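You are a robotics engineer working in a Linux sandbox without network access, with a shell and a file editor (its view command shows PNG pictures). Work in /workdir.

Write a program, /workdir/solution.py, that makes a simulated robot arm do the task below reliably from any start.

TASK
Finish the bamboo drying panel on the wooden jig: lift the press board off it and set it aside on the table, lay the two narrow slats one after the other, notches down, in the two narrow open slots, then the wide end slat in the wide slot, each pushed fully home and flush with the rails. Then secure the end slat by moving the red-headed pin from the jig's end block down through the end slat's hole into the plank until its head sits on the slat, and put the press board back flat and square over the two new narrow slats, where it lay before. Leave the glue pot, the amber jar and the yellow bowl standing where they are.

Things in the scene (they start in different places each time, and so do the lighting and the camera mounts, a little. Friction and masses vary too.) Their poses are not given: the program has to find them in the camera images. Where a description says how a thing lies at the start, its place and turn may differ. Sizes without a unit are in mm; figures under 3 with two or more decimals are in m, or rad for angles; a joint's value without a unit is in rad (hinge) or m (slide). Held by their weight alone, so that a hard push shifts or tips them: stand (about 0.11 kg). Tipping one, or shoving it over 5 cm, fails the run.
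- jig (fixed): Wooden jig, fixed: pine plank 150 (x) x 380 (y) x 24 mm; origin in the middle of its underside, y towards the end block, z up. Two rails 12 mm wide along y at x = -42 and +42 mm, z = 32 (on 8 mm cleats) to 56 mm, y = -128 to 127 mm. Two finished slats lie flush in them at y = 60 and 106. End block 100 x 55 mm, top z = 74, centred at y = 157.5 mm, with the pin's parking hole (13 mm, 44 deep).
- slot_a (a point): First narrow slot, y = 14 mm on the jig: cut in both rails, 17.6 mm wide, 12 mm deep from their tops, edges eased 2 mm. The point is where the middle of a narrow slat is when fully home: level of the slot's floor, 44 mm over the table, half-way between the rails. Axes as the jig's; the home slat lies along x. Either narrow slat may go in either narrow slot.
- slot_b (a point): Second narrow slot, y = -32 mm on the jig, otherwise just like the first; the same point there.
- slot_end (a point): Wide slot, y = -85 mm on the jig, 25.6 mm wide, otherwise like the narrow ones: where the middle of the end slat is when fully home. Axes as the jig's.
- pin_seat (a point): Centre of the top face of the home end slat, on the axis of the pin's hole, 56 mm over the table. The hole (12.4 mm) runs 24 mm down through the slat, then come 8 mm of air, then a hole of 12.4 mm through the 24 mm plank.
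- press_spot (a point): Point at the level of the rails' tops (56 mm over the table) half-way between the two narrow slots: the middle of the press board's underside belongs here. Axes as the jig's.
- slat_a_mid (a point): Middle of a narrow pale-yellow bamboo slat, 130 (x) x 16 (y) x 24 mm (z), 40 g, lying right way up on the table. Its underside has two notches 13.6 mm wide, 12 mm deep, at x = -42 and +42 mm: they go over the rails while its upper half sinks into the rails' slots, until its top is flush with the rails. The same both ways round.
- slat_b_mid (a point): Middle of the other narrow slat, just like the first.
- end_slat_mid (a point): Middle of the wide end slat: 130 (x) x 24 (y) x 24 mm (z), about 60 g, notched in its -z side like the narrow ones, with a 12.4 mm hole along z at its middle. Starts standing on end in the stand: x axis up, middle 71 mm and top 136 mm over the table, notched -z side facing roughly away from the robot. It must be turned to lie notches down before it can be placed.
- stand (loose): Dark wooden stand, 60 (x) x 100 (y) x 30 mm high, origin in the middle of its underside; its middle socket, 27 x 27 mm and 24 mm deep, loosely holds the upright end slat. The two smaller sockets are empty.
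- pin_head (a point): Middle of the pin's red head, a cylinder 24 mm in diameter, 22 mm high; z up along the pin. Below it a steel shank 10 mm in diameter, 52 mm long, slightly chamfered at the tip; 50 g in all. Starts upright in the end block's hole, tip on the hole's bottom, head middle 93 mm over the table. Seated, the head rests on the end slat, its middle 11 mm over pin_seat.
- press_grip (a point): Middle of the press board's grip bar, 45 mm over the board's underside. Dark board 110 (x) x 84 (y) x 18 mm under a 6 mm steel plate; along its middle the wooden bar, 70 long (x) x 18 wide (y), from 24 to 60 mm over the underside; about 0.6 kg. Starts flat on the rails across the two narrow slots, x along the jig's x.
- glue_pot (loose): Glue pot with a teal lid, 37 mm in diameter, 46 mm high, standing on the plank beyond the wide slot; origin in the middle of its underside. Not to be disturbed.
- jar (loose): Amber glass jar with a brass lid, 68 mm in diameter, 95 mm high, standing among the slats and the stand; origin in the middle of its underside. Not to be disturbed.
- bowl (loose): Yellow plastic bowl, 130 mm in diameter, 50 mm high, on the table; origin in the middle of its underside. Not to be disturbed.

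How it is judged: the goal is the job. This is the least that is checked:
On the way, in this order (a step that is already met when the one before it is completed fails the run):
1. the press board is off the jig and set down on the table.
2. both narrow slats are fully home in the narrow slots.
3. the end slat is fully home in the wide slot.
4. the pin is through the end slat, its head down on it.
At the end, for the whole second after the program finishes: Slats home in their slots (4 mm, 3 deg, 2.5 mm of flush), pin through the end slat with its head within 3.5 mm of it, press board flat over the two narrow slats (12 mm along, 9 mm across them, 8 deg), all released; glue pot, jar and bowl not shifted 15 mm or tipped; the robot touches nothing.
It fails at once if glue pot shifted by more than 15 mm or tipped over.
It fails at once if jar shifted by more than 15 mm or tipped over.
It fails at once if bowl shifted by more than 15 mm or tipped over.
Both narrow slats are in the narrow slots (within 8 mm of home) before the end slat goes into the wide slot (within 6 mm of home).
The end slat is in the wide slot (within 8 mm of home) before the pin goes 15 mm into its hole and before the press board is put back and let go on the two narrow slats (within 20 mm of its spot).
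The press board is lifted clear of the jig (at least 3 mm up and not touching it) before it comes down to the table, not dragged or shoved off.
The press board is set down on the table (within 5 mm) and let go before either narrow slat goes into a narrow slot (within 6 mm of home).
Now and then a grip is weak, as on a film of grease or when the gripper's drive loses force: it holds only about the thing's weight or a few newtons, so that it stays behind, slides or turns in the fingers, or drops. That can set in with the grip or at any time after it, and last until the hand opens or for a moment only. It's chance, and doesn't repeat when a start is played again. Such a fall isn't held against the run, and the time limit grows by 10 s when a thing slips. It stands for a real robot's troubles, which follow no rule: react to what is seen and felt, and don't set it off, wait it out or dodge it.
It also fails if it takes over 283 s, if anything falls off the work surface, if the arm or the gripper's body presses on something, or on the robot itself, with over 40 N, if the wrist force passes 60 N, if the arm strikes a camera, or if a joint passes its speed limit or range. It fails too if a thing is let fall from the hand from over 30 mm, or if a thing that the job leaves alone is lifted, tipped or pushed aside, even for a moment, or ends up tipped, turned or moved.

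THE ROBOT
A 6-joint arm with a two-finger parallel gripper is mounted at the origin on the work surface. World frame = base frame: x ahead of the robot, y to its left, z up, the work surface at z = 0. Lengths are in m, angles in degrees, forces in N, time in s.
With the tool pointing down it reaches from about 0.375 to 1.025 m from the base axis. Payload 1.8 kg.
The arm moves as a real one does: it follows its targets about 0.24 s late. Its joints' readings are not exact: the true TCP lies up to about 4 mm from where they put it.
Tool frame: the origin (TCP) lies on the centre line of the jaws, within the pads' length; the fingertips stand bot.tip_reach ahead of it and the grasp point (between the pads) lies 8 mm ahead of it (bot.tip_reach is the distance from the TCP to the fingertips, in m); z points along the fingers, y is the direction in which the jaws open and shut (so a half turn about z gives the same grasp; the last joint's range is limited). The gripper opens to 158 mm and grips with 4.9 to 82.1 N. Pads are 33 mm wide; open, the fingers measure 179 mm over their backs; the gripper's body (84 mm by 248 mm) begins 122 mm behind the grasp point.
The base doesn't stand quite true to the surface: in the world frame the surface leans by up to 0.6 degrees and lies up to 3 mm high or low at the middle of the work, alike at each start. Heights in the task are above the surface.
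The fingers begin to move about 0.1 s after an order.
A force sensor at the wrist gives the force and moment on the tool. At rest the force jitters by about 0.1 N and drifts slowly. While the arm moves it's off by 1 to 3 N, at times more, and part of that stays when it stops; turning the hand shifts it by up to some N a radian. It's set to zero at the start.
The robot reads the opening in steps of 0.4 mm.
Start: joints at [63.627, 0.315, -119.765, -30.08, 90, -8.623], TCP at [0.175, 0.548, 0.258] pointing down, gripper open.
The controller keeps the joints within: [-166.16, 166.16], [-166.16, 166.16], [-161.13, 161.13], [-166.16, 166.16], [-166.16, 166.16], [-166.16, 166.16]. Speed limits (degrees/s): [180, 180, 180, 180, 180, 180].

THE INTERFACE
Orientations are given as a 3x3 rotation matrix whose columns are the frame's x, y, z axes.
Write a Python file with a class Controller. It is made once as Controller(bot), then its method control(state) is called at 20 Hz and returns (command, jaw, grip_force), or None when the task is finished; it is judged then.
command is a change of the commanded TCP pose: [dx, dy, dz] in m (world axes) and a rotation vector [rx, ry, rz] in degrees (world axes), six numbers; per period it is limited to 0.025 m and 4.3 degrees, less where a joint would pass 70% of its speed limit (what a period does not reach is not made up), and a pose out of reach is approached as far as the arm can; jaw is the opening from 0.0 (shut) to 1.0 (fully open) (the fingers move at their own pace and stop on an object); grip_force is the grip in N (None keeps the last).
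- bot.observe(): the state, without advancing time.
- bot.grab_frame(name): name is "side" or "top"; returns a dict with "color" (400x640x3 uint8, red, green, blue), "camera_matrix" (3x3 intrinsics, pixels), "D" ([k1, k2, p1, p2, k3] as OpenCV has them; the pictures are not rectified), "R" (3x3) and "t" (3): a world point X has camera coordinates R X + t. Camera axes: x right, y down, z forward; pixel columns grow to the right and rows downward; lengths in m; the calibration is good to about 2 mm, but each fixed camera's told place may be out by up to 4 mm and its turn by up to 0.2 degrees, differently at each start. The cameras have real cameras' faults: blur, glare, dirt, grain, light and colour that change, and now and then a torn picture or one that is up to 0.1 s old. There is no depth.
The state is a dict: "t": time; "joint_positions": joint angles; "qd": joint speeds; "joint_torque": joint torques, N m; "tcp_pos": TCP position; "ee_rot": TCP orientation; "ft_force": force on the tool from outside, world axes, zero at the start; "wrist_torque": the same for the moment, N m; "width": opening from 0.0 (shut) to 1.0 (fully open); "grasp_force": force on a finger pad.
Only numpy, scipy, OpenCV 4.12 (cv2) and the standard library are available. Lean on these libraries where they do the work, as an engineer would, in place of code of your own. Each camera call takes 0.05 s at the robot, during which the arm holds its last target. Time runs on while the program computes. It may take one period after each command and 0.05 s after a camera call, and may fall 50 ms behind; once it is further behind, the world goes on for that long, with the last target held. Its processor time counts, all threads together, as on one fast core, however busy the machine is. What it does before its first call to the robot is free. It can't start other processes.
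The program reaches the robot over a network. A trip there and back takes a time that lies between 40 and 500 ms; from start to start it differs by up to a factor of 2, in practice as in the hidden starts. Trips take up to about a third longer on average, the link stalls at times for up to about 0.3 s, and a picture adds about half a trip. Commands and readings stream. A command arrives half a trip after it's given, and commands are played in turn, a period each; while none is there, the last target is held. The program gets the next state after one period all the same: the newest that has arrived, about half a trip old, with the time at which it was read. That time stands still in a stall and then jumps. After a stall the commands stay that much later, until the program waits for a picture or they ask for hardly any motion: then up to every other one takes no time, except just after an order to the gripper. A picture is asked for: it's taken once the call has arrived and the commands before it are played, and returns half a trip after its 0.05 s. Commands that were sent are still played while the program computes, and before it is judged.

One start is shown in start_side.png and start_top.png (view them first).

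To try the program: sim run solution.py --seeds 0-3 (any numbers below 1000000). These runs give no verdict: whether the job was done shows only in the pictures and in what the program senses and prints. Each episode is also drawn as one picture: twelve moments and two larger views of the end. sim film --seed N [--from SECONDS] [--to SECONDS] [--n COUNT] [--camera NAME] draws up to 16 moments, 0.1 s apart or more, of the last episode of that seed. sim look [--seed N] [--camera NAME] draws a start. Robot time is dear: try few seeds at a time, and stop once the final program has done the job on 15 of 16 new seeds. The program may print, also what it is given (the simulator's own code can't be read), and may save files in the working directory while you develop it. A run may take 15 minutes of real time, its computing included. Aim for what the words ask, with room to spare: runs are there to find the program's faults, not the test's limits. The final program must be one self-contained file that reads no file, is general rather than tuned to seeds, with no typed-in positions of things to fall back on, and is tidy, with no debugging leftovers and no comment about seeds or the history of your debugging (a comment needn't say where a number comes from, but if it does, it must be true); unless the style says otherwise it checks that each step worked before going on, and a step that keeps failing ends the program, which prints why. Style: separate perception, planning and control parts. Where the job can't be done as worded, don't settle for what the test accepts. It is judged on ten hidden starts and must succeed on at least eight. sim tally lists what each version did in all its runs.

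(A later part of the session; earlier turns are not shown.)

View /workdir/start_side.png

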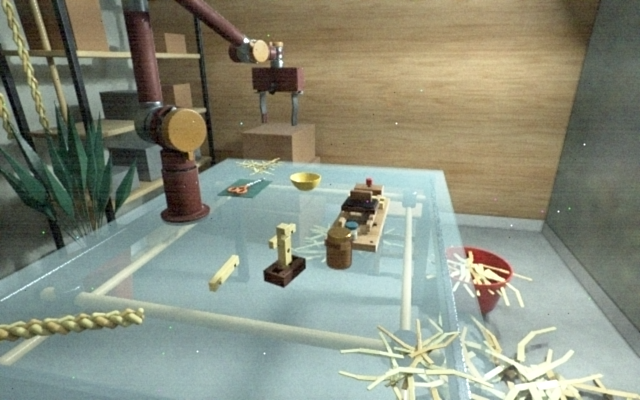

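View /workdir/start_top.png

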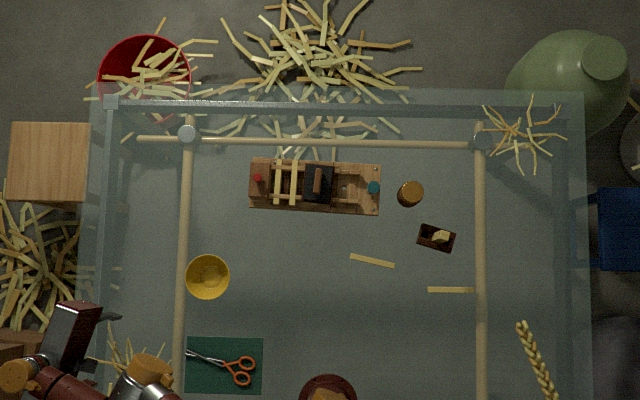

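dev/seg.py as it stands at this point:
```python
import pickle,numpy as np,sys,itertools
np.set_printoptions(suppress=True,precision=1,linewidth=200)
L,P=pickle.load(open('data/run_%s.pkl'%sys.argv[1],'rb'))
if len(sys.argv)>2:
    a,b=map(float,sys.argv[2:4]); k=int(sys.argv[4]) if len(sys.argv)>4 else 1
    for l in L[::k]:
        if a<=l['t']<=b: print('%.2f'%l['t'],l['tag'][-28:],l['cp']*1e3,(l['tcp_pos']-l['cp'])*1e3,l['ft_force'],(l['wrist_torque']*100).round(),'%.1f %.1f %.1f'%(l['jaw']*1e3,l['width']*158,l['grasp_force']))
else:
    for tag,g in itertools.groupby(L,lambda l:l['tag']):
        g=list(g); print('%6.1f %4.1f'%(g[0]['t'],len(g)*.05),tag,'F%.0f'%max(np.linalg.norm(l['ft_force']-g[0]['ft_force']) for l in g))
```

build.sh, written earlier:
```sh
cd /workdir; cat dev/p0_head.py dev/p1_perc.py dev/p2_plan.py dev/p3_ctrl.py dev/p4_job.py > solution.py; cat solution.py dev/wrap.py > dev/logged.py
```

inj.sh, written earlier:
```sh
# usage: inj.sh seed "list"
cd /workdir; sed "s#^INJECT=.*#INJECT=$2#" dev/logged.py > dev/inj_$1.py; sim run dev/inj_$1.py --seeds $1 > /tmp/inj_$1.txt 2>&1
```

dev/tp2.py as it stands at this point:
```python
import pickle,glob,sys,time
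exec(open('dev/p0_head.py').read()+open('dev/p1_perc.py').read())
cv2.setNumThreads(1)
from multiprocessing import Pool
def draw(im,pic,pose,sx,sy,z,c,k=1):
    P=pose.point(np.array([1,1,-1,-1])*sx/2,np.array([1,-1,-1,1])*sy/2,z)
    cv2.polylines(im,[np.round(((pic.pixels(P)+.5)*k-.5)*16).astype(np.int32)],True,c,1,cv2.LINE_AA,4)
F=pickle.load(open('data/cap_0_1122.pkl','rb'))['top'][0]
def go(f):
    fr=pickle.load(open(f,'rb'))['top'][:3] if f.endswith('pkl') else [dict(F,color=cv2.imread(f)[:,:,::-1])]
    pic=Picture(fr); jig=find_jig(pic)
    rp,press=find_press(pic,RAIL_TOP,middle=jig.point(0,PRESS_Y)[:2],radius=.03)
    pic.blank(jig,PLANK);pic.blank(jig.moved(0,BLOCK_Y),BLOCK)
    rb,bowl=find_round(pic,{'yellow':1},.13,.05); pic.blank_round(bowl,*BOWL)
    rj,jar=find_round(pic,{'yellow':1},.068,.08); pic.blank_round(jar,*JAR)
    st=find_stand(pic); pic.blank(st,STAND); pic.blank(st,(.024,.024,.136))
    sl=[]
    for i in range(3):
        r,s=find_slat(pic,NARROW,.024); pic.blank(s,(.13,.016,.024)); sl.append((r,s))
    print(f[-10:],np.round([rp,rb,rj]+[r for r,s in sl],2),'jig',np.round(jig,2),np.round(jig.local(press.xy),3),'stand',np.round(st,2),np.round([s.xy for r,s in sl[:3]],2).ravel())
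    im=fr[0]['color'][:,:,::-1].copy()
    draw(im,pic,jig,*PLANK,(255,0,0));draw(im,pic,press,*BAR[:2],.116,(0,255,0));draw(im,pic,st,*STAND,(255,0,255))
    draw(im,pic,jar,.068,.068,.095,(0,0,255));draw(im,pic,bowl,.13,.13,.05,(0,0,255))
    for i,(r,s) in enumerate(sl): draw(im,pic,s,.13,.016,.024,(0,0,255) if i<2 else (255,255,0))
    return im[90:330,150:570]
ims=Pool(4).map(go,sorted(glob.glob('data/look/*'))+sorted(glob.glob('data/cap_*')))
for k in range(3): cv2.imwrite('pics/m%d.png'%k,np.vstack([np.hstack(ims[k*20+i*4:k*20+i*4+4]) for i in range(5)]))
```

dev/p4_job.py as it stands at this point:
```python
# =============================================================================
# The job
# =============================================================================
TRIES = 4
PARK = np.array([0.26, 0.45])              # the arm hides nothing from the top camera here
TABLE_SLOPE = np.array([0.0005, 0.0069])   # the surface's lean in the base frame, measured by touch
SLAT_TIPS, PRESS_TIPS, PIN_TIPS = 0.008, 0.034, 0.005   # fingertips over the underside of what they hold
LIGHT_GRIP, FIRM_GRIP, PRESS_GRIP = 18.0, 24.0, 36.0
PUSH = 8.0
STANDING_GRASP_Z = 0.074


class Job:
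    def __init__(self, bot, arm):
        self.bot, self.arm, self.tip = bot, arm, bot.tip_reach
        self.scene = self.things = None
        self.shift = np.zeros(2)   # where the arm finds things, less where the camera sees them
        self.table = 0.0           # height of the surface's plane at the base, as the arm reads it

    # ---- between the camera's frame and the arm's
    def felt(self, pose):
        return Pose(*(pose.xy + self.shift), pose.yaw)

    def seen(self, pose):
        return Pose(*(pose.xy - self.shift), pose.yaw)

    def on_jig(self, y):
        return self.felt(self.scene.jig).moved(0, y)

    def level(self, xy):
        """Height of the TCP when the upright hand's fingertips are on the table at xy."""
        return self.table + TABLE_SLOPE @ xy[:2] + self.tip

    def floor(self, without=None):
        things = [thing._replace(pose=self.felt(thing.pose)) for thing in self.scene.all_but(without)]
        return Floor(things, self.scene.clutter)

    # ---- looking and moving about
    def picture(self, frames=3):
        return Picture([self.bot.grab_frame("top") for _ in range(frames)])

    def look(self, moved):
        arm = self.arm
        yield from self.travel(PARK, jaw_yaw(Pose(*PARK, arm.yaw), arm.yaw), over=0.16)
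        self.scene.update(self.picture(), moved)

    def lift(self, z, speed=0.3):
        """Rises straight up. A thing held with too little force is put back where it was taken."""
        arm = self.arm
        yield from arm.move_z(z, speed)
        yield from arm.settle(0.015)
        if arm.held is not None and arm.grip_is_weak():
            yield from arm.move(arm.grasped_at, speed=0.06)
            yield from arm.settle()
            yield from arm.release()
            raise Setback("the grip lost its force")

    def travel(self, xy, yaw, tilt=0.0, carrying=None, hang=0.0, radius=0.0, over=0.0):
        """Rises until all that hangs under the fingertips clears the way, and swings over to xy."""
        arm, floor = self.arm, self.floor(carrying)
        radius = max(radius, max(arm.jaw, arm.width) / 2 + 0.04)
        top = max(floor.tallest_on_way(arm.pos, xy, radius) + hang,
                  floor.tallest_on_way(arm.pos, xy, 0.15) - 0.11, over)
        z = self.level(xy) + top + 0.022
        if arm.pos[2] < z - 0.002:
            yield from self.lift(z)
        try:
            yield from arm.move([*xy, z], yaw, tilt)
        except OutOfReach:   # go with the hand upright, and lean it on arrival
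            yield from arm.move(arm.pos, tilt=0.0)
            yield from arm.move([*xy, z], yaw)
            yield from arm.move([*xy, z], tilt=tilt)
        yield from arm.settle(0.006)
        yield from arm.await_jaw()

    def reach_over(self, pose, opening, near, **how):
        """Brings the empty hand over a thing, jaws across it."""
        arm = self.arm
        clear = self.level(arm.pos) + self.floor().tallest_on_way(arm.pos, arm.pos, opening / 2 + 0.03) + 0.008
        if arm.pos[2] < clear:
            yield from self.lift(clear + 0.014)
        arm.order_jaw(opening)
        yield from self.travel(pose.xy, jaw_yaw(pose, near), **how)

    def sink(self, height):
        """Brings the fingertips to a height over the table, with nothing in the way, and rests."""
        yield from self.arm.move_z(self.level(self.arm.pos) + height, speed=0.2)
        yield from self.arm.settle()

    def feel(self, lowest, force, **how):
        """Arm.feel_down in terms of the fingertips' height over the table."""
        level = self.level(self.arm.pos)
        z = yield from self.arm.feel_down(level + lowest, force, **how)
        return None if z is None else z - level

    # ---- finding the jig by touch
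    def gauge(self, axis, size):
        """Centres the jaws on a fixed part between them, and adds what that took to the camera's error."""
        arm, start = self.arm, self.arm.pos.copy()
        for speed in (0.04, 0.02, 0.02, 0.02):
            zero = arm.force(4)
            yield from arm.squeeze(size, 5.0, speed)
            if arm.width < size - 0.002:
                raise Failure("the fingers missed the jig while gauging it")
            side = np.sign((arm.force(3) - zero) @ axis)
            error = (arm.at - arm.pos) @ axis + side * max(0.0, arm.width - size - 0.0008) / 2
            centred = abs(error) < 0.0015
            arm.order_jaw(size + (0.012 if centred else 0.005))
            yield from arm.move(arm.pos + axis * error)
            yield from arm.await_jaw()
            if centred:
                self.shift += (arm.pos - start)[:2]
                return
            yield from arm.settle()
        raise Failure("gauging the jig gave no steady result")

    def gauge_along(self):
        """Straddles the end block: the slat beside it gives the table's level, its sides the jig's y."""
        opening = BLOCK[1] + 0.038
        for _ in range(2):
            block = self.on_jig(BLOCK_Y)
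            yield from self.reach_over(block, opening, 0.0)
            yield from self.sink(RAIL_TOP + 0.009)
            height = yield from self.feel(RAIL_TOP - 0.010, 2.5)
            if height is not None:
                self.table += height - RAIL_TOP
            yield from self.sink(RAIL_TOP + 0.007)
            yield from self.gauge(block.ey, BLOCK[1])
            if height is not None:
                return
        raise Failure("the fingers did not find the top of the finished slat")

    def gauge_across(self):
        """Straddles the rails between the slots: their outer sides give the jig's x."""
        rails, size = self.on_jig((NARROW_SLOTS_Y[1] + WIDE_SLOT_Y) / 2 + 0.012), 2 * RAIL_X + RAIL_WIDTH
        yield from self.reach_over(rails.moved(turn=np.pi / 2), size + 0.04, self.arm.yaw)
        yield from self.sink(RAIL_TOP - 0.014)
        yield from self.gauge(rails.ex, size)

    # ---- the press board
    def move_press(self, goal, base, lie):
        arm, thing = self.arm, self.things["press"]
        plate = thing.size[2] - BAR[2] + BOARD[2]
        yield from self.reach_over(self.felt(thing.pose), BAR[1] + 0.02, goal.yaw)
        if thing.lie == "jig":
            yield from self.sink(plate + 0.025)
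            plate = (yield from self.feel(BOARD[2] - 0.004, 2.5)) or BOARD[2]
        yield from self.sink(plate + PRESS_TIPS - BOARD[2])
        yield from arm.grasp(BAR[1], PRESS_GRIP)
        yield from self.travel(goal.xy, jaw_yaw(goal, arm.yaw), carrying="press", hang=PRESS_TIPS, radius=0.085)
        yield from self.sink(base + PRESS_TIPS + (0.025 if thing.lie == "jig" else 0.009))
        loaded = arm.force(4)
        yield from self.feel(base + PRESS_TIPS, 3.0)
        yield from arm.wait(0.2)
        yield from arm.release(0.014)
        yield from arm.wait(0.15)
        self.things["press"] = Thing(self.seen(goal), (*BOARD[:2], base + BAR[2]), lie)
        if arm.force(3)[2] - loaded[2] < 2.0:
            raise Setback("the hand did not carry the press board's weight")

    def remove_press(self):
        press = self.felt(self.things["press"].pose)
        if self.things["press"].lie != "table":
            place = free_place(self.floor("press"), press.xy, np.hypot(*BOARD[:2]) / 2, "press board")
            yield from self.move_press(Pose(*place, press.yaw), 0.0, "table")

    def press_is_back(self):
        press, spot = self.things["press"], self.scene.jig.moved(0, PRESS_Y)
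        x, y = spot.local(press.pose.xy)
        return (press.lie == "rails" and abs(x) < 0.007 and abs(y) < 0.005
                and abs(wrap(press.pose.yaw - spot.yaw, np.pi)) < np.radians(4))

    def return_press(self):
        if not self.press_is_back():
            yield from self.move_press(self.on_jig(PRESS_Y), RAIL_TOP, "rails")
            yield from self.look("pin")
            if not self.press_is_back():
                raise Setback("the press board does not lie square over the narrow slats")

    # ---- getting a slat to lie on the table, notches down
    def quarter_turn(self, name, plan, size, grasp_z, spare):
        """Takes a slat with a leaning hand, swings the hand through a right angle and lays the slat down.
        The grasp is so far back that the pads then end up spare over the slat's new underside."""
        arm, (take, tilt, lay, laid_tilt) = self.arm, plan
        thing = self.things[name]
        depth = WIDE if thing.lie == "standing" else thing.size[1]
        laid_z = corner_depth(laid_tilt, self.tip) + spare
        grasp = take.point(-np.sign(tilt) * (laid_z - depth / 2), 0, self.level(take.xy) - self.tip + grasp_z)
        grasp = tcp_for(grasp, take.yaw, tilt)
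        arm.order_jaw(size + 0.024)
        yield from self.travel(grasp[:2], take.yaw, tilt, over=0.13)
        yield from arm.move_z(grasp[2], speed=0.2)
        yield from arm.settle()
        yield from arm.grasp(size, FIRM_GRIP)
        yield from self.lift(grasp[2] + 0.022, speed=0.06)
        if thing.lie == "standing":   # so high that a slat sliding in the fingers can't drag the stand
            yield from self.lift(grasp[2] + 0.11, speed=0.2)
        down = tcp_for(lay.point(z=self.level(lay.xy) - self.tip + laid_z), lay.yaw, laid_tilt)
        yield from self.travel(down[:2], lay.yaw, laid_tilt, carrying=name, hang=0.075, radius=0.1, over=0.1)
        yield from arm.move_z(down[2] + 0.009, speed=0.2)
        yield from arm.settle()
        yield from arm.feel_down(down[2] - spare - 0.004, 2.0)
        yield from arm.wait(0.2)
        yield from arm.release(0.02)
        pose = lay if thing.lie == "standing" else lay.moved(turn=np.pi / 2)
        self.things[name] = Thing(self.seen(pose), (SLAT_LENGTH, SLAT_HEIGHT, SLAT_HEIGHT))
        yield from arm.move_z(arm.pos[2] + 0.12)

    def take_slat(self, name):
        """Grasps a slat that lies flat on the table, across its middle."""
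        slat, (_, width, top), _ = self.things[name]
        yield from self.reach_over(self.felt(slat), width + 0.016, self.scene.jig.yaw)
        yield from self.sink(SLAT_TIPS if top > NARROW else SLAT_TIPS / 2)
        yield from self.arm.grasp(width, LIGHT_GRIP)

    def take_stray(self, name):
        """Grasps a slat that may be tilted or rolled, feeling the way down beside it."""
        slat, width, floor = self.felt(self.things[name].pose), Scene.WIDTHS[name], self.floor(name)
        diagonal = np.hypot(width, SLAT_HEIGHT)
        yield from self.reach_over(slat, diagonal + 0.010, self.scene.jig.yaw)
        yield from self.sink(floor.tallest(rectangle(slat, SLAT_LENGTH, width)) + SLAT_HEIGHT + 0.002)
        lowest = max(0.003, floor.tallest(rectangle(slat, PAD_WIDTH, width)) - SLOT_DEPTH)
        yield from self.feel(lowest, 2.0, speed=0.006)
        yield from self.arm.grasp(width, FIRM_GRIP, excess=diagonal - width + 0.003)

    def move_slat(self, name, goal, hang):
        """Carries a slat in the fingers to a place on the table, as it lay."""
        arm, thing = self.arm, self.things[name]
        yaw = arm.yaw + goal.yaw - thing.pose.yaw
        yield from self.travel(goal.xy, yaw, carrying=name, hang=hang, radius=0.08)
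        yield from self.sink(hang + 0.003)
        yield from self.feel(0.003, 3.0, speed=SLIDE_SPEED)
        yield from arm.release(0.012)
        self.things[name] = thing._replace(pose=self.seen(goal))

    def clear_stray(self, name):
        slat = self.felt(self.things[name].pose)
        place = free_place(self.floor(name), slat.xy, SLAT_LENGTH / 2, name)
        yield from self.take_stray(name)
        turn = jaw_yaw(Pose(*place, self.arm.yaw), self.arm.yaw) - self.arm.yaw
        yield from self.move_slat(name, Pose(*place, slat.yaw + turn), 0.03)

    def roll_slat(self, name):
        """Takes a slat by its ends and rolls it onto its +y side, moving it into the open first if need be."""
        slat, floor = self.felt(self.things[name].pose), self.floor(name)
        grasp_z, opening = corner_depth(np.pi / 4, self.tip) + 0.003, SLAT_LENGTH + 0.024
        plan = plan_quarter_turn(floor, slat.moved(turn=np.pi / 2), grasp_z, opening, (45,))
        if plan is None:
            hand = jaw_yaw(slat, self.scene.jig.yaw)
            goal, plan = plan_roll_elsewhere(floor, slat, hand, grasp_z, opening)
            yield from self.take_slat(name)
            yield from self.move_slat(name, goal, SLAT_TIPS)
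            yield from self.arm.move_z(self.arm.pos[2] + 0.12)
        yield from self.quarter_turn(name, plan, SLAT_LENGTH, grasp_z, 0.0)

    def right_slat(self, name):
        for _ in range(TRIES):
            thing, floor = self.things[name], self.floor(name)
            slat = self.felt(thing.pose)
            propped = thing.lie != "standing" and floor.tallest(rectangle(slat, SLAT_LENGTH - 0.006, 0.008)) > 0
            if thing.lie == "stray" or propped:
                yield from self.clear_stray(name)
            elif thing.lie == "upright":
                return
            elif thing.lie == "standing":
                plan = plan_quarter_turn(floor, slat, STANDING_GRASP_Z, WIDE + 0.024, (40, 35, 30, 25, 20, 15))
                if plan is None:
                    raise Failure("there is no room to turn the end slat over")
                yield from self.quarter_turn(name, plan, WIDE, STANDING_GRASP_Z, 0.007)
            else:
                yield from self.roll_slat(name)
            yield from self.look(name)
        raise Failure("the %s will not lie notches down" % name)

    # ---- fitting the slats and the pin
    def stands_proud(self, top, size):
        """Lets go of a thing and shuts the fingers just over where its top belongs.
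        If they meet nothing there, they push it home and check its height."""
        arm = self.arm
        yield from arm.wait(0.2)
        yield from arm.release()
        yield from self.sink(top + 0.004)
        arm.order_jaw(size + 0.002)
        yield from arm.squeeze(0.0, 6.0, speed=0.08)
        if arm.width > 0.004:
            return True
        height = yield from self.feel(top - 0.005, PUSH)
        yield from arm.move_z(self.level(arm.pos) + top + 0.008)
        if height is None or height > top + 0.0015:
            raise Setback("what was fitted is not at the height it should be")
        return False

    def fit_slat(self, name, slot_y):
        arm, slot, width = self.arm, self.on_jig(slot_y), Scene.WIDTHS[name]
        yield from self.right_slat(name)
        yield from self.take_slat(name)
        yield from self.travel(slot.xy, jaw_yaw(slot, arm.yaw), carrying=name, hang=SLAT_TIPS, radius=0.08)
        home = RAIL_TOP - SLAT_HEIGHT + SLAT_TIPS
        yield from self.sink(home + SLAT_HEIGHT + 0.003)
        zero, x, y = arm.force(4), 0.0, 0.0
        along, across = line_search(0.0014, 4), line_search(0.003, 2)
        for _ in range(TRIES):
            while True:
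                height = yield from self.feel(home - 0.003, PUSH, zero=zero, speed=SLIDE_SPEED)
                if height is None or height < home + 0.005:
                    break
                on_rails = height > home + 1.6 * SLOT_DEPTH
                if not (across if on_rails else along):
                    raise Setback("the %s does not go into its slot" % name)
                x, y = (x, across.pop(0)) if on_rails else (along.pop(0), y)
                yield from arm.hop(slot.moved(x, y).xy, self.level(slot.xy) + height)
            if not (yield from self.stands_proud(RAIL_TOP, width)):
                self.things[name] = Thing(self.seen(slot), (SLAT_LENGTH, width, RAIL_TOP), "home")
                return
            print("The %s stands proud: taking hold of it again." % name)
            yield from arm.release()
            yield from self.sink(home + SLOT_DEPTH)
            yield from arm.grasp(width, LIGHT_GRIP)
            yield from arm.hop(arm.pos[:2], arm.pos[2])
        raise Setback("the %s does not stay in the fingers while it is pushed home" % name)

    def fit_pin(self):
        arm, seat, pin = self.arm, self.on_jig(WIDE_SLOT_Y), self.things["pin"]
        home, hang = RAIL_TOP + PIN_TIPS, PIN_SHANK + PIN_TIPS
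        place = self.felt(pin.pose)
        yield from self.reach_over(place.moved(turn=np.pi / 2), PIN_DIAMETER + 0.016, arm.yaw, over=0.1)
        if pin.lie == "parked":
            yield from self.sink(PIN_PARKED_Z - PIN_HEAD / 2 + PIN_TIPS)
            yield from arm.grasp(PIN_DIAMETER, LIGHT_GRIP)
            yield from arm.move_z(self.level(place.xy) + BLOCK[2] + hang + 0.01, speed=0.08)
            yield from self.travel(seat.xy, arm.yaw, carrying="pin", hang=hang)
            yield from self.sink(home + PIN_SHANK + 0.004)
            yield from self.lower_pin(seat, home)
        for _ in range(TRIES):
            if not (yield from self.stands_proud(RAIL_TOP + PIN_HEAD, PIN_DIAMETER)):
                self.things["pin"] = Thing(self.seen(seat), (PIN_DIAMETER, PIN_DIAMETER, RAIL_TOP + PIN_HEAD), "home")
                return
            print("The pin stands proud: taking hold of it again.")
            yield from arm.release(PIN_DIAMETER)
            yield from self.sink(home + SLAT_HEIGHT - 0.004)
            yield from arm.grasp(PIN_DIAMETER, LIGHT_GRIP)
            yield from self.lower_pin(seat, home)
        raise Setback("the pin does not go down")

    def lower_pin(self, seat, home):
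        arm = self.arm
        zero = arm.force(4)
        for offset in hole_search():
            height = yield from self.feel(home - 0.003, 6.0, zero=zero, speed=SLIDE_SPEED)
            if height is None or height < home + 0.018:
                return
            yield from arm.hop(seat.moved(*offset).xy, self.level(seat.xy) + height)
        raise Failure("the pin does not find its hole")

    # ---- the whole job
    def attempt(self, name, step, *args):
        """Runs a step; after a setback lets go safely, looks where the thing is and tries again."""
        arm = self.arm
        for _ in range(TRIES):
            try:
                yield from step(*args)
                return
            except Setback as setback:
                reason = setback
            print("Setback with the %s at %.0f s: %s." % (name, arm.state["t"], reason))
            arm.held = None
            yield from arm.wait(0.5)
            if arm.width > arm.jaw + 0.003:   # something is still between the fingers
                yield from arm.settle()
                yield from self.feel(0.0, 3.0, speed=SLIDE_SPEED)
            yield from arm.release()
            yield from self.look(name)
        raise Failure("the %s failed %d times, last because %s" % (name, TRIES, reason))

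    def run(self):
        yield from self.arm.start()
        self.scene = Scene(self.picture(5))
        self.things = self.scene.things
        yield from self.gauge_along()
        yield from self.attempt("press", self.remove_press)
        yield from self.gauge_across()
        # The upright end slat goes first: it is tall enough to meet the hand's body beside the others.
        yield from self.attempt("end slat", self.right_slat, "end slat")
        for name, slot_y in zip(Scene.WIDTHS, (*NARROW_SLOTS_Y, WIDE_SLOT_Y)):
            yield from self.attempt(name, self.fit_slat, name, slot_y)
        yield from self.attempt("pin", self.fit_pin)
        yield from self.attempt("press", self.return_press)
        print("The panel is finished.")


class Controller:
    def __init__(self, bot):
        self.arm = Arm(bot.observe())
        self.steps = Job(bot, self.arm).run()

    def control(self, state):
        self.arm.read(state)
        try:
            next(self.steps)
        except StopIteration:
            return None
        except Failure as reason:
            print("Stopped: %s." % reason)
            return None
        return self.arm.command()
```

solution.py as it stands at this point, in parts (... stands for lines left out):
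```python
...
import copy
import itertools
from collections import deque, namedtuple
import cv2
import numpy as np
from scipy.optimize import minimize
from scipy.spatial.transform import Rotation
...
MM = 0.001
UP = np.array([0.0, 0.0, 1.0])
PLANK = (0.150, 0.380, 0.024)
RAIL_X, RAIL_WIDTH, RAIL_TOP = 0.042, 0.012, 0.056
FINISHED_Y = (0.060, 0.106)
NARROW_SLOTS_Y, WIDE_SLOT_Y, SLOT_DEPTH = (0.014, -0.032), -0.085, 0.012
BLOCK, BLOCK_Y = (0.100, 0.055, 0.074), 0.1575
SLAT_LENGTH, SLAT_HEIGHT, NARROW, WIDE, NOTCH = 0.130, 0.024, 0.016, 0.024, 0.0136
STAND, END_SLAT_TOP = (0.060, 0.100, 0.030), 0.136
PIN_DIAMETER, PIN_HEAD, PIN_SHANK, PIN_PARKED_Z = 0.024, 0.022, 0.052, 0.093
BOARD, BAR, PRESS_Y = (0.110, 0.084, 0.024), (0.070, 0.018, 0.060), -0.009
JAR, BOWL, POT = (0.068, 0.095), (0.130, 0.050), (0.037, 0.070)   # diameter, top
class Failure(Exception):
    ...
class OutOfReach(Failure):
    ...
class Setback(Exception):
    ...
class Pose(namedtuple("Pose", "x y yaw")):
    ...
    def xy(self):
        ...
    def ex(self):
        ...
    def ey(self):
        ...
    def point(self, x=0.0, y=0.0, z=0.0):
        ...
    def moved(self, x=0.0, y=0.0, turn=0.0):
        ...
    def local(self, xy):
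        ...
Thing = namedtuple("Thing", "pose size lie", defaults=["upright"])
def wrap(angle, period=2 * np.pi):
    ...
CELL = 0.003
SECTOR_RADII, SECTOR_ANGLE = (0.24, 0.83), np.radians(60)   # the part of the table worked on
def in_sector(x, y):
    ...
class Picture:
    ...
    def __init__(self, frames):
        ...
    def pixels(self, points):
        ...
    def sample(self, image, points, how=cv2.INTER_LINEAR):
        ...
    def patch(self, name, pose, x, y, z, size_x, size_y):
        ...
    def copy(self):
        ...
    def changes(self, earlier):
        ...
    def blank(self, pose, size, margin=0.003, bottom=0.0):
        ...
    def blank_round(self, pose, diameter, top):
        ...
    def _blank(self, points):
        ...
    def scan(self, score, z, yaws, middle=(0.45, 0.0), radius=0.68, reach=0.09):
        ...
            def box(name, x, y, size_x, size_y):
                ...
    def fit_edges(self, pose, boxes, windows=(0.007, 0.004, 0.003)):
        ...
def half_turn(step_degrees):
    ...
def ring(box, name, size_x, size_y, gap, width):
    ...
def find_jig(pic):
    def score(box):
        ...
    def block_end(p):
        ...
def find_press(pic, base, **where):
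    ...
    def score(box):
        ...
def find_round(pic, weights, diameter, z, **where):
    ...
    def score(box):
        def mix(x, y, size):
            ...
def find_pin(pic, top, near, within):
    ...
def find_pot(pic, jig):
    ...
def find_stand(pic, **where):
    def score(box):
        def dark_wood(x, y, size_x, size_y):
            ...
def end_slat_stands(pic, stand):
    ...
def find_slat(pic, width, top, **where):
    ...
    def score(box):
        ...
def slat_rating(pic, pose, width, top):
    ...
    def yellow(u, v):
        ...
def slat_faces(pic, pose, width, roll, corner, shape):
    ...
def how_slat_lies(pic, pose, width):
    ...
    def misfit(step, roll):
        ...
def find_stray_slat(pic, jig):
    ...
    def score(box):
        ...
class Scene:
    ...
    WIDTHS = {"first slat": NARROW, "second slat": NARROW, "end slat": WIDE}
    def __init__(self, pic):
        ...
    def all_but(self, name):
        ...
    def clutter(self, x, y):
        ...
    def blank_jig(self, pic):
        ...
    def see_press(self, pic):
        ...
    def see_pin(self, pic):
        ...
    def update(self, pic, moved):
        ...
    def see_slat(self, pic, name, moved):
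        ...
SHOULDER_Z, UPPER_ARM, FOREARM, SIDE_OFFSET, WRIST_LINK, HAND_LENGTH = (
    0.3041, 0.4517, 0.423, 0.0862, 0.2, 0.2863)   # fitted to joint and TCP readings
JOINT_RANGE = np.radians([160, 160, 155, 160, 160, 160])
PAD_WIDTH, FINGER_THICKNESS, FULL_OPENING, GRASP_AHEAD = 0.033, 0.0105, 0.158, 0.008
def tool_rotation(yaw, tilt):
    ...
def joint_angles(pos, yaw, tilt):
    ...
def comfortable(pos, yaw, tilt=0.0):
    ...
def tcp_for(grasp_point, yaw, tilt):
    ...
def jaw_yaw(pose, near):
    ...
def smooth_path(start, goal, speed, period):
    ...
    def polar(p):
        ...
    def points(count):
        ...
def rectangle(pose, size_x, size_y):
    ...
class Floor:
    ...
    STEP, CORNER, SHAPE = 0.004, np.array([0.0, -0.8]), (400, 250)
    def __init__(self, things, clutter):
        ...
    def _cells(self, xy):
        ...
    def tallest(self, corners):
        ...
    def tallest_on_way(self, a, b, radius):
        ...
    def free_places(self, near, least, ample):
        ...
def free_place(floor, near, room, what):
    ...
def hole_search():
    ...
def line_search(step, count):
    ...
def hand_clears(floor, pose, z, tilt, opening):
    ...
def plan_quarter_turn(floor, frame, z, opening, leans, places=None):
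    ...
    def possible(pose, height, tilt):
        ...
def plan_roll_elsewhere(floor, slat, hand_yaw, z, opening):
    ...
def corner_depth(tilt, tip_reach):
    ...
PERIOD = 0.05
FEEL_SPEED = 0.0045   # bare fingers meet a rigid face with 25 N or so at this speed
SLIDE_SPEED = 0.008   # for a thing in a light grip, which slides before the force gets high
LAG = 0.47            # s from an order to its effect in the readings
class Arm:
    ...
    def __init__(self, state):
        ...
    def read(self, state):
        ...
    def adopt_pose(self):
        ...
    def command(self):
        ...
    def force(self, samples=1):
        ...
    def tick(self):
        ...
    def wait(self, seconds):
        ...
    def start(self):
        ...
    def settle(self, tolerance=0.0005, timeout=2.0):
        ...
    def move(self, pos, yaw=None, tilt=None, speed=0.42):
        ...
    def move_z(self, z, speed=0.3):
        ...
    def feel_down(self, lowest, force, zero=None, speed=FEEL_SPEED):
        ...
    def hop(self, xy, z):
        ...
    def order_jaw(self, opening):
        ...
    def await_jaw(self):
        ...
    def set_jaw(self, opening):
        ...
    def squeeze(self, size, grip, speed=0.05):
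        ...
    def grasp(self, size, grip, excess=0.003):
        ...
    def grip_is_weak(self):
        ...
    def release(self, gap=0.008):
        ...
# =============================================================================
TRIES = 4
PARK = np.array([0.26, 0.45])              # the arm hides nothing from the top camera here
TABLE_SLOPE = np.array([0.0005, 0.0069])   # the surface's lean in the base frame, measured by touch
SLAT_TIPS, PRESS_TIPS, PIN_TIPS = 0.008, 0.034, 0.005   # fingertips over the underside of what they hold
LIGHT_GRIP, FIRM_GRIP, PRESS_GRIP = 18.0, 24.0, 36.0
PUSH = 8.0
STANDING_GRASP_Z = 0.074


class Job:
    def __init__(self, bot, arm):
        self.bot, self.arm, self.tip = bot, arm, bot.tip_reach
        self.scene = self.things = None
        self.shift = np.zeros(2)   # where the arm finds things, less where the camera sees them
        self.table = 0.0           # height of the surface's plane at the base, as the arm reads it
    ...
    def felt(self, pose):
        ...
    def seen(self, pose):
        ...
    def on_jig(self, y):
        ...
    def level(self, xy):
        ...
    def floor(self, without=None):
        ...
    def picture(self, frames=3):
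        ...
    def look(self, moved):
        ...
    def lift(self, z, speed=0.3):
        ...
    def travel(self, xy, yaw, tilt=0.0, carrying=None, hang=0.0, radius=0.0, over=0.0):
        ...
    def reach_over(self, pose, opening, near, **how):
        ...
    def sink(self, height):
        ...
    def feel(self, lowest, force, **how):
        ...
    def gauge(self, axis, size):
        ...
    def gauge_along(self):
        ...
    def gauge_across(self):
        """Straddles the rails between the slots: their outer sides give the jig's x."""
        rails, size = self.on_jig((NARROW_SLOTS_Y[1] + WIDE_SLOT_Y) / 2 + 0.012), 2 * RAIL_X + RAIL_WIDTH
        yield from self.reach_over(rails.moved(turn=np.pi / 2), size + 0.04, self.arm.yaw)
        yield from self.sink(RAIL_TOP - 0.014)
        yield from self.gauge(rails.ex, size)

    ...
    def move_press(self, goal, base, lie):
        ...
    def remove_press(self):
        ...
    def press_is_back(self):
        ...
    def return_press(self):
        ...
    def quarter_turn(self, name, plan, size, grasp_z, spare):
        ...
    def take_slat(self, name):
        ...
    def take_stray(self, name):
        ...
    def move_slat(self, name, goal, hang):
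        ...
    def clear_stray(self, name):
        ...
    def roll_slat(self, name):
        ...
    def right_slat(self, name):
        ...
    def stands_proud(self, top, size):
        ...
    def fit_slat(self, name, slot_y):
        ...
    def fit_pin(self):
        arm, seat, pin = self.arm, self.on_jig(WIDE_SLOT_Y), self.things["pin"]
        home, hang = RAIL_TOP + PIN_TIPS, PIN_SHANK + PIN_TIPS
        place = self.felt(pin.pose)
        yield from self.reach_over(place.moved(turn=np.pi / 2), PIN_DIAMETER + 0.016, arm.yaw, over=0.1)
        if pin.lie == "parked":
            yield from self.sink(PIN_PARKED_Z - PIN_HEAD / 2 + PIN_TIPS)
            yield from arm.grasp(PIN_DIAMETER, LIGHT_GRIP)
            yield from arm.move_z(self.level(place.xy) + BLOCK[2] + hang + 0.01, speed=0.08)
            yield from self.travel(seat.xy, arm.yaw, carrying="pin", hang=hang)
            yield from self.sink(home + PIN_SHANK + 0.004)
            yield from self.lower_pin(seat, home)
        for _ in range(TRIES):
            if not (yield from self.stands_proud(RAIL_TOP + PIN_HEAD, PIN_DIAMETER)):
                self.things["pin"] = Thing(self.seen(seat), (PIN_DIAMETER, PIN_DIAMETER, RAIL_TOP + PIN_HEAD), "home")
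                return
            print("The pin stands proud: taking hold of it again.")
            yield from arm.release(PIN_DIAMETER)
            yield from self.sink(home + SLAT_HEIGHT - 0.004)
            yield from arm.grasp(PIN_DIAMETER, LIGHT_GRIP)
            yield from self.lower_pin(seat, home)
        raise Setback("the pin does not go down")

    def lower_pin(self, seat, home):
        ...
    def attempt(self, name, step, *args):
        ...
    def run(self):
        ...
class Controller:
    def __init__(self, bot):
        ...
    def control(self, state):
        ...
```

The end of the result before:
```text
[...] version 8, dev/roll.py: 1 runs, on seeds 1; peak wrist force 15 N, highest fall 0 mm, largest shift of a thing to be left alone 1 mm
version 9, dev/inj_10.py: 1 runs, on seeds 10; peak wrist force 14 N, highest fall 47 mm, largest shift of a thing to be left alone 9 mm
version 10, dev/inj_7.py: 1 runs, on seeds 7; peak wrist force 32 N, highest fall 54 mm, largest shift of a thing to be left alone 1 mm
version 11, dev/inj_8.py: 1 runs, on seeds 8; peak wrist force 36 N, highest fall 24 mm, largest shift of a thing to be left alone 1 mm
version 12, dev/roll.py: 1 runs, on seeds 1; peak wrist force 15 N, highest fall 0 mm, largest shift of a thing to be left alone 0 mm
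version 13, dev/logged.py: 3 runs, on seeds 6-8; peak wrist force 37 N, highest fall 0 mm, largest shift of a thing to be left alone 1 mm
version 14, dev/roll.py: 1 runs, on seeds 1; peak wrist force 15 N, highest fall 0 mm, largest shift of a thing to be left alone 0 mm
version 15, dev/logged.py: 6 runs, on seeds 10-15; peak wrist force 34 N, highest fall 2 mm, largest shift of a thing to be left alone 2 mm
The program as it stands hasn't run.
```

```bash
cd /workdir && python3 - <<'E'
import re
p='dev/p4_job.py'; s=open(p).read()
s=s.replace("""        rails, size = self.on_jig((NARROW_SLOTS_Y[1] + WIDE_SLOT_Y) / 2 + 0.012), 2 * RAIL_X + RAIL_WIDTH
""","""        rails, size = self.on_jig(RAIL_GAUGE_Y), 2 * RAIL_X + RAIL_WIDTH
""")
s=s.replace("""STANDING_GRASP_Z = 0.074
""","""STANDING_GRASP_Z = 0.074
RAIL_GAUGE_Y = -0.0465
""")
s=s.replace('"""Straddles the rails between the slots: their outer sides give the jig\'s x."""','"""Straddles the rails: their outer sides give the jig\'s x."""')
s=s.replace("yield from arm.move_z(self.level(place.xy) + BLOCK[2] + hang + 0.01, speed=0.08)","yield from self.lift(self.level(place.xy) + BLOCK[2] + hang + 0.01, speed=0.08)")
open(p,'w').write(s)
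E
sh dev/build.sh; cat dev/wrap.py dev/inj.sh; python3 -m pyflakes solution.py; awk 'length>120' solution.py; sim --help | head -40
```

```text


import pickle, os, traceback
_C=Controller
INJECT=[]
class _Bot:
    def __init__(s,b): s.b=b; s.tip_reach=b.tip_reach; s.pics=[]; s.t=0
    def observe(s): return s.b.observe()
    def grab_frame(s,n):
        f=s.b.grab_frame(n); s.pics.append((s.t,n,f)); return f
class Controller(_C):
    def __init__(s,bot):
        s.wb=_Bot(bot); s.log=[]; s.cnt=0; _C.__init__(s,s.wb)
    def control(s,st):
        s.wb.t=st['t']
        try: r=_C.control(s,st)
        except Exception: print(traceback.format_exc()); r=None
        a=s.arm; g=s.steps; names=[]
        while g is not None and hasattr(g,'gi_code'): names.append(g.gi_code.co_name); g=g.gi_yieldfrom
        s.log.append(dict(st,cp=a.pos.copy(),yaw=a.yaw,tilt=a.tilt,jaw=a.jaw,grip=a.grip,held=a.held,tag='/'.join(n for n in names[1:] if n!='tick')))
        if r is not None and INJECT:
            tag,delay=INJECT[0]
            if s.log[-1]['tag'].endswith(tag) and a.held or s.cnt: s.cnt+=1
            if s.cnt>delay*20: r=(r[0],(s.w+.008)/.158,r[2])
            else: s.w=a.width
            if s.cnt>delay*20+5: print('INJECTED',st['t']); INJECT.pop(0); s.cnt=0
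        if r is None or len(s.log)%500==0:
            key='%d'%(abs(s.wb.pics[0][2]['t'][0])*1e7)
            pickle.dump((s.log,s.wb.pics),open('/workdir/data/run_%s.pkl'%key,'wb'))
            if r is None: print('log',key)
        return r
# usage: inj.sh seed "list"
cd /workdir; sed "s#^INJECT=.*#INJECT=$2#" dev/logged.py > dev/inj_$1.py; sim run dev/inj_$1.py --seeds $1 > /tmp/inj_$1.txt 2>&1
        for lie, y, top in (("parked", BLOCK_Y, PIN_PARKED_Z + PIN_HEAD / 2), ("hole", WIDE_SLOT_Y, RAIL_TOP + PIN_HEAD)):
usage: sim [-h] {run,look,film,tally} ...

positional arguments:
  {run,look,film,tally}

options:
  -h, --help            show this help message and exit
```

```bash
cd /workdir && python3 - <<'E'
p='dev/p1_perc.py'; s=open(p).read()
s=s.replace("""        for lie, y, top in (("parked", BLOCK_Y, PIN_PARKED_Z + PIN_HEAD / 2), ("hole", WIDE_SLOT_Y, RAIL_TOP + PIN_HEAD)):
""","""        for lie, y, top in (("parked", BLOCK_Y, PIN_PARKED_Z + PIN_HEAD / 2),
                            ("hole", WIDE_SLOT_Y, RAIL_TOP + PIN_HEAD)):
""")
open(p,'w').write(s)
E
sh dev/build.sh; sh dev/inj.sh 16 "[('quarter_turn/lift/move_z/move',0.1),('fit_slat/feel/feel_down',2.0),('lower_pin/feel/feel_down',4.0)]"; cat /tmp/inj_16.txt
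```

```text
seed 16: ran (260.42 s, 3.6 s of it while the program computed)
  peaks (forces smoothed over 0.04 s; joint_speed as a share of its limit): {'wrist_N': 33.67, 'joint_speed': 0.54}
  printed:
    Setback with the press at 22 s: the thing has left the fingers.
    Setback with the press at 32 s: the thing has left the fingers.
    INJECTED 65.025
    INJECTED 93.0917
    Setback with the first slat at 128 s: the first slat does not go into its slot.
    INJECTED 228.1583
    Setback with the pin at 229 s: the thing has left the fingers.
    The panel is finished.
    log 280245
seed 16 drawn, picture: /workdir/pics/film_41_16.png
1 run
```

```bash
cd /workdir && python3 dev/seg.py 280245 | head -170; sim tally | tail -3
```

View /workdir/pics/film_41_16.png

```text
   0.0  1.4 start/wait F1
   1.3  2.0 gauge_along/reach_over/travel/move F6
   6.3  0.5 gauge_along/reach_over/travel/settle F2
   6.8  0.6 gauge_along/sink/move_z/move F2
   7.3  1.0 gauge_along/sink/settle F3
   8.3  2.4 gauge_along/feel/feel_down F2
  10.7  0.2 gauge_along/sink/move_z/move F7
  10.8  1.0 gauge_along/sink/settle F17
  11.8  1.2 gauge_along/gauge/squeeze F2
  13.0  0.2 gauge_along/gauge/squeeze/wait F4
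  13.2  0.1 gauge_along/gauge/move F0
  13.3  0.2 gauge_along/gauge/await_jaw F5
  13.6  1.7 gauge_along/gauge/settle F2
  15.2  0.7 gauge_along/gauge/squeeze F2
  15.9  0.3 gauge_along/gauge/squeeze/wait F0
  16.2  0.1 gauge_along/gauge/move F0
  16.2  0.3 gauge_along/gauge/await_jaw F1
  16.5  0.6 attempt/remove_press/move_press/reach_over/lift/move_z/move F2
  17.1  0.4 attempt/remove_press/move_press/reach_over/lift/settle F3
  17.4  0.2 attempt/remove_press/move_press/reach_over/travel/lift/move_z/move F1
  17.7  0.1 attempt/remove_press/move_press/reach_over/travel/lift/settle F0
  17.7  0.9 attempt/remove_press/move_press/reach_over/travel/move F3
  18.6  0.5 attempt/remove_press/move_press/reach_over/travel/settle F4
  19.1  0.5 attempt/remove_press/move_press/sink/move_z/move F2
  19.5  1.0 attempt/remove_press/move_press/sink/settle F4
  20.5  0.6 attempt/remove_press/move_press/grasp/squeeze F0
  21.1  0.3 attempt/remove_press/move_press/grasp/squeeze/wait F1
  21.4  0.5 attempt/remove_press/move_press/travel/lift/move_z/move F5
  21.9  0.2 attempt/remove_press/move_press/travel/lift/settle F2
  22.1  0.5 attempt/wait F2
  22.6  0.4 attempt/release/set_jaw/await_jaw F0
  23.0  0.5 attempt/look/travel/lift/move_z/move F1
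  23.5  0.4 attempt/look/travel/lift/settle F3
  23.8  1.9 attempt/look/travel/move F3
  25.7  0.5 attempt/look/travel/settle F3
  26.2  1.9 attempt/remove_press/move_press/reach_over/travel/move F4
  28.9  0.5 attempt/remove_press/move_press/reach_over/travel/settle F3
  29.4  0.5 attempt/remove_press/move_press/sink/move_z/move F1
  29.8  1.0 attempt/remove_press/move_press/sink/settle F4
  30.8  0.6 attempt/remove_press/move_press/grasp/squeeze F0
  31.4  0.2 attempt/remove_press/move_press/grasp/squeeze/wait F1
  31.7  0.5 attempt/remove_press/move_press/travel/lift/move_z/move F3
  32.1  0.2 attempt/remove_press/move_press/travel/lift/settle F3
  32.4  0.5 attempt/wait F1
  32.9  0.4 attempt/release/set_jaw/await_jaw F0
  33.2  0.5 attempt/look/travel/lift/move_z/move F2
  33.7  0.3 attempt/look/travel/lift/settle F2
  34.0  1.9 attempt/look/travel/move F5
  35.9  0.6 attempt/look/travel/settle F3
  36.5  1.9 attempt/remove_press/move_press/reach_over/travel/move F3
  39.1  0.6 attempt/remove_press/move_press/reach_over/travel/settle F3
  39.7  0.5 attempt/remove_press/move_press/sink/move_z/move F1
  40.2  1.1 attempt/remove_press/move_press/sink/settle F2
  41.3  0.6 attempt/remove_press/move_press/grasp/squeeze F0
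  41.9  0.2 attempt/remove_press/move_press/grasp/squeeze/wait F1
  42.1  0.5 attempt/remove_press/move_press/travel/lift/move_z/move F6
  42.6  0.4 attempt/remove_press/move_press/travel/lift/settle F4
  42.9  1.0 attempt/remove_press/move_press/travel/move F3
  43.9  0.5 attempt/remove_press/move_press/travel/settle F2
  44.4  0.7 attempt/remove_press/move_press/sink/move_z/move F1
  45.1  1.2 attempt/remove_press/move_press/sink/settle F3
  46.4  2.3 attempt/remove_press/move_press/feel/feel_down F1
  48.7  0.2 attempt/remove_press/move_press/wait F2
  48.9  0.4 attempt/remove_press/move_press/release/set_jaw/await_jaw F3
  49.3  0.2 attempt/remove_press/move_press/wait F0
  49.4  0.5 gauge_across/reach_over/lift/move_z/move F2
  49.9  0.4 gauge_across/reach_over/lift/settle F1
  50.3  0.2 gauge_across/reach_over/travel/lift/move_z/move F1
  50.5  0.1 gauge_across/reach_over/travel/lift/settle F1
  50.6  1.8 gauge_across/reach_over/travel/move F7
  52.4  0.4 gauge_across/reach_over/travel/settle F3
  52.8  0.5 gauge_across/sink/move_z/move F1
  53.3  1.0 gauge_across/sink/settle F4
  54.3  1.2 gauge_across/gauge/squeeze F15
  55.5  0.2 gauge_across/gauge/squeeze/wait F2
  55.8  0.2 gauge_across/gauge/move F0
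  55.9  0.2 gauge_across/gauge/await_jaw F0
  56.1  0.6 gauge_across/gauge/settle F4
  56.6  0.7 gauge_across/gauge/squeeze F8
  57.3  0.3 gauge_across/gauge/squeeze/wait F0
  57.6  0.1 gauge_across/gauge/move F0
  57.6  0.4 gauge_across/gauge/await_jaw F6
  58.0  0.7 attempt/right_slat/quarter_turn/travel/lift/move_z/move F16
  58.7  0.4 attempt/right_slat/quarter_turn/travel/lift/settle F4
  59.1  2.6 attempt/right_slat/quarter_turn/travel/move F7
  61.6  0.4 attempt/right_slat/quarter_turn/travel/settle F2
  62.0  0.8 attempt/right_slat/quarter_turn/move_z/move F2
  62.8  1.0 attempt/right_slat/quarter_turn/settle F3
  63.8  0.7 attempt/right_slat/quarter_turn/grasp/squeeze F0
  64.4  0.2 attempt/right_slat/quarter_turn/grasp/squeeze/wait F0
  64.7  0.6 attempt/right_slat/quarter_turn/lift/move_z/move F1
  65.3  0.1 attempt/right_slat/quarter_turn/lift/settle F1
  65.4  0.7 attempt/right_slat/quarter_turn/lift/move_z/move F3
  66.1  0.3 attempt/right_slat/quarter_turn/lift/settle F1
  66.4  2.4 attempt/right_slat/quarter_turn/travel/move F6
  68.7  0.2 attempt/right_slat/quarter_turn/travel/settle F1
  68.9  0.9 attempt/right_slat/quarter_turn/move_z/move F3
  69.8  0.9 attempt/right_slat/quarter_turn/settle F1
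  70.7  2.9 attempt/right_slat/quarter_turn/feel_down F2
  73.6  0.2 attempt/right_slat/quarter_turn/wait F3
  73.8  0.4 attempt/right_slat/quarter_turn/release/set_jaw/await_jaw F7
  74.2  0.8 attempt/right_slat/quarter_turn/move_z/move F3
  74.9  0.5 attempt/right_slat/look/travel/lift/move_z/move F3
  75.4  0.3 attempt/right_slat/look/travel/lift/settle F3
  75.7  3.5 attempt/right_slat/look/travel/move F8
  79.2  0.4 attempt/right_slat/look/travel/settle F3
  79.6  3.1 attempt/fit_slat/take_slat/reach_over/travel/move F7
  83.7  0.5 attempt/fit_slat/take_slat/reach_over/travel/settle F2
  84.2  0.7 attempt/fit_slat/take_slat/sink/move_z/move F2
  84.9  1.0 attempt/fit_slat/take_slat/sink/settle F3
  85.9  0.5 attempt/fit_slat/take_slat/grasp/squeeze F0
  86.3  0.2 attempt/fit_slat/take_slat/grasp/squeeze/wait F0
  86.6  0.7 attempt/fit_slat/travel/lift/move_z/move F3
  87.3  0.4 attempt/fit_slat/travel/lift/settle F4
  87.7  1.4 attempt/fit_slat/travel/move F4
  89.1  0.5 attempt/fit_slat/travel/settle F3
  89.6  0.4 attempt/fit_slat/sink/move_z/move F1
  90.0  0.9 attempt/fit_slat/sink/settle F3
  90.9  2.7 attempt/fit_slat/feel/feel_down F4
  93.5  0.7 attempt/fit_slat/hop/settle F19
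  94.2  0.2 attempt/fit_slat/hop/move F1
  94.4  1.0 attempt/fit_slat/hop/settle F2
  95.4  0.9 attempt/fit_slat/feel/feel_down F8
  96.3  0.6 attempt/fit_slat/hop/settle F23
  96.9  0.2 attempt/fit_slat/hop/move F1
  97.0  1.0 attempt/fit_slat/hop/settle F9
  98.0  0.7 attempt/fit_slat/feel/feel_down F5
  98.7  0.7 attempt/fit_slat/hop/settle F21
  99.3  0.2 attempt/fit_slat/hop/move F0
  99.5  1.0 attempt/fit_slat/hop/settle F8
 100.5  1.6 attempt/fit_slat/feel/feel_down F5
 102.1  0.6 attempt/fit_slat/hop/settle F16
 102.7  0.2 attempt/fit_slat/hop/move F1
 102.9  1.0 attempt/fit_slat/hop/settle F16
 103.9  0.6 attempt/fit_slat/feel/feel_down F4
 104.5  0.8 attempt/fit_slat/hop/settle F23
 105.3  0.2 attempt/fit_slat/hop/move F1
 105.5  1.0 attempt/fit_slat/hop/settle F12
 106.5  6.6 attempt/fit_slat/feel/feel_down F1
 113.0  0.6 attempt/fit_slat/hop/settle F2
 113.6  0.2 attempt/fit_slat/hop/move F2
 113.8  1.1 attempt/fit_slat/hop/settle F12
 114.8  1.1 attempt/fit_slat/feel/feel_down F8
 116.0  1.2 attempt/fit_slat/hop/settle F17
 117.2  0.2 attempt/fit_slat/hop/move F0
 117.4  1.1 attempt/fit_slat/hop/settle F14
 118.5  6.6 attempt/fit_slat/feel/feel_down F1
 125.1  0.7 attempt/fit_slat/hop/settle F10
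 125.7  0.2 attempt/fit_slat/hop/move F1
 126.0  1.0 attempt/fit_slat/hop/settle F9
 127.0  1.2 attempt/fit_slat/feel/feel_down F7
 128.2  0.5 attempt/wait F19
 128.7  2.0 attempt/settle F0
 130.7  0.6 attempt/feel/feel_down F0
 131.3  0.4 attempt/release/set_jaw/await_jaw F34
 131.6  0.8 attempt/look/travel/lift/move_z/move F5
 132.3  0.4 attempt/look/travel/lift/settle F3
 132.7  1.9 attempt/look/travel/move F4
 134.6  0.5 attempt/look/travel/settle F2
 135.0  1.9 attempt/fit_slat/right_slat/clear_stray/take_stray/reach_over/travel/move F3
 138.1  0.5 attempt/fit_slat/right_slat/clear_stray/take_stray/reach_over/travel/settle F2
 138.5  0.5 attempt/fit_slat/right_slat/clear_stray/take_stray/sink/move_z/move F1
 139.0  1.0 attempt/fit_slat/right_slat/clear_stray/take_stray/sink/settle F4
 140.0  6.9 attempt/fit_slat/right_slat/clear_stray/take_stray/feel/feel_down F1
 146.9  0.7 attempt/fit_slat/right_slat/clear_stray/take_stray/grasp/squeeze F0
 147.5  0.3 attempt/fit_slat/right_slat/clear_stray/take_stray/grasp/squeeze/wait F1
 147.8  0.7 attempt/fit_slat/right_slat/clear_stray/move_slat/travel/lift/move_z/move F12
 148.5  0.4 attempt/fit_slat/right_slat/clear_stray/move_slat/travel/lift/settle F3
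 148.9  1.2 attempt/fit_slat/right_slat/clear_stray/move_slat/travel/move F4
 150.1  0.5 attempt/fit_slat/right_slat/clear_stray/move_slat/travel/settle F3
version 15, dev/logged.py: 6 runs, on seeds 10-15; peak wrist force 34 N, highest fall 2 mm, largest shift of a thing to be left alone 2 mm
version 16, dev/inj_16.py: 1 runs, on seeds 16; peak wrist force 34 N, highest fall 12 mm, largest shift of a thing to be left alone 2 mm
The program as it stands hasn't run.
Exception ignored on flushing sys.stdout:
BrokenPipeError: [Errno 32] Broken pipe
```

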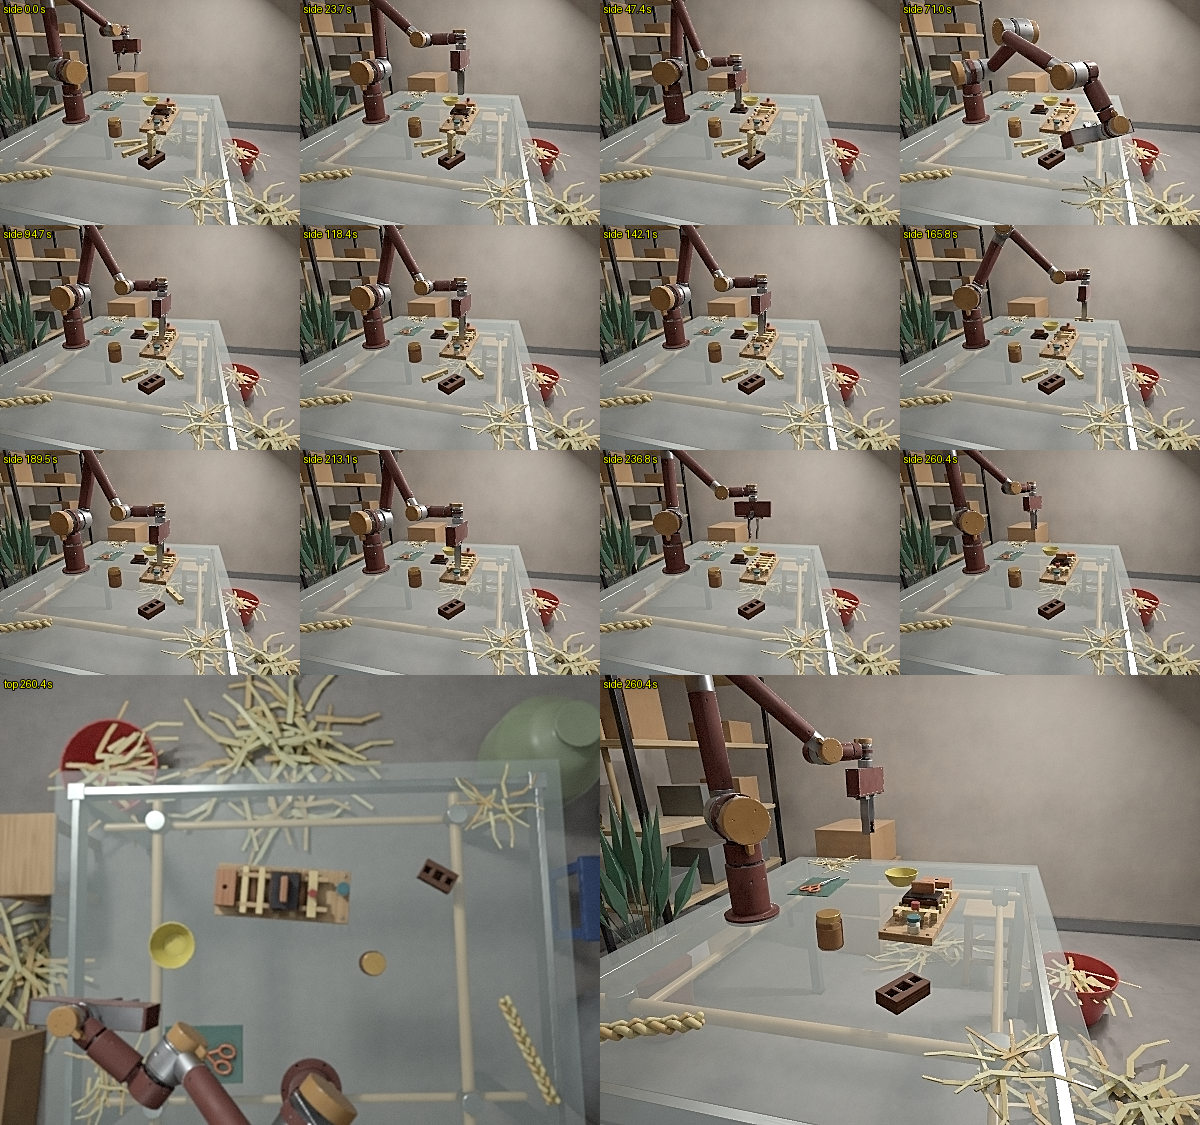

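```bash
cd /workdir && python3 - <<'E'
p='dev/p4_job.py'; s=open(p).read()
old=s[s.index("        for _ in range(TRIES):\n            while True:\n"):s.index("            if not (yield from self.stands_proud(RAIL_TOP, width)):")]
new='''        for regrasps in range(TRIES):
            while True:
                height = yield from self.feel(home - 0.003, PUSH, zero=zero, speed=SLIDE_SPEED)
                if height is None or height < home + 0.005:
                    break
                on_rails = height > home + 1.6 * SLOT_DEPTH
                if not on_rails and not regrasps:   # it may have slid down in the fingers and be home
                    break
                if not (across if on_rails else along):
                    raise Setback("the %s does not go into its slot" % name)
                x, y = (x, across.pop(0)) if on_rails else (along.pop(0), y)
                yield from arm.hop(slot.moved(x, y).xy, self.level(slot.xy) + height)
'''
s=s.replace(old,new)
open(p,'w').write(s)
E
sh dev/build.sh
sed "s#^INJECT=.*#INJECT=[('fit_slat/feel/feel_down',2.0)]#" dev/logged.py | sed 's/arm, slot, width = self.arm, self.on_jig(slot_y), Scene.WIDTHS\[name\]/arm, slot, width = self.arm, self.on_jig(slot_y+(0.0035 if name=="second slat" else 0)).moved(0.003 if name=="end slat" else 0), Scene.WIDTHS[name]/' > dev/inj_17.py; grep -c 0.0035 dev/inj_17.py; sim run dev/inj_17.py --seeds 17
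```

```text
2
seed 17: stopped at 283.01 s: out of time (283.01 s, 4.78 s of it while the program computed)
  peaks (forces smoothed over 0.04 s; joint_speed as a share of its limit): {'wrist_N': 40.38, 'joint_speed': 0.53}
  printed:
    INJECTED 75.7083
    The second slat stands proud: taking hold of it again.
    Setback with the second slat at 100 s: the fingers closed to 19.9 mm, not on 16 mm.
    The second slat stands proud: taking hold of it again.
    Setback with the second slat at 177 s: the fingers closed to 19.9 mm, not on 16 mm.
    The second slat stands proud: taking hold of it again.
seed 17 drawn, picture: /workdir/pics/film_42_17.png
1 run
```

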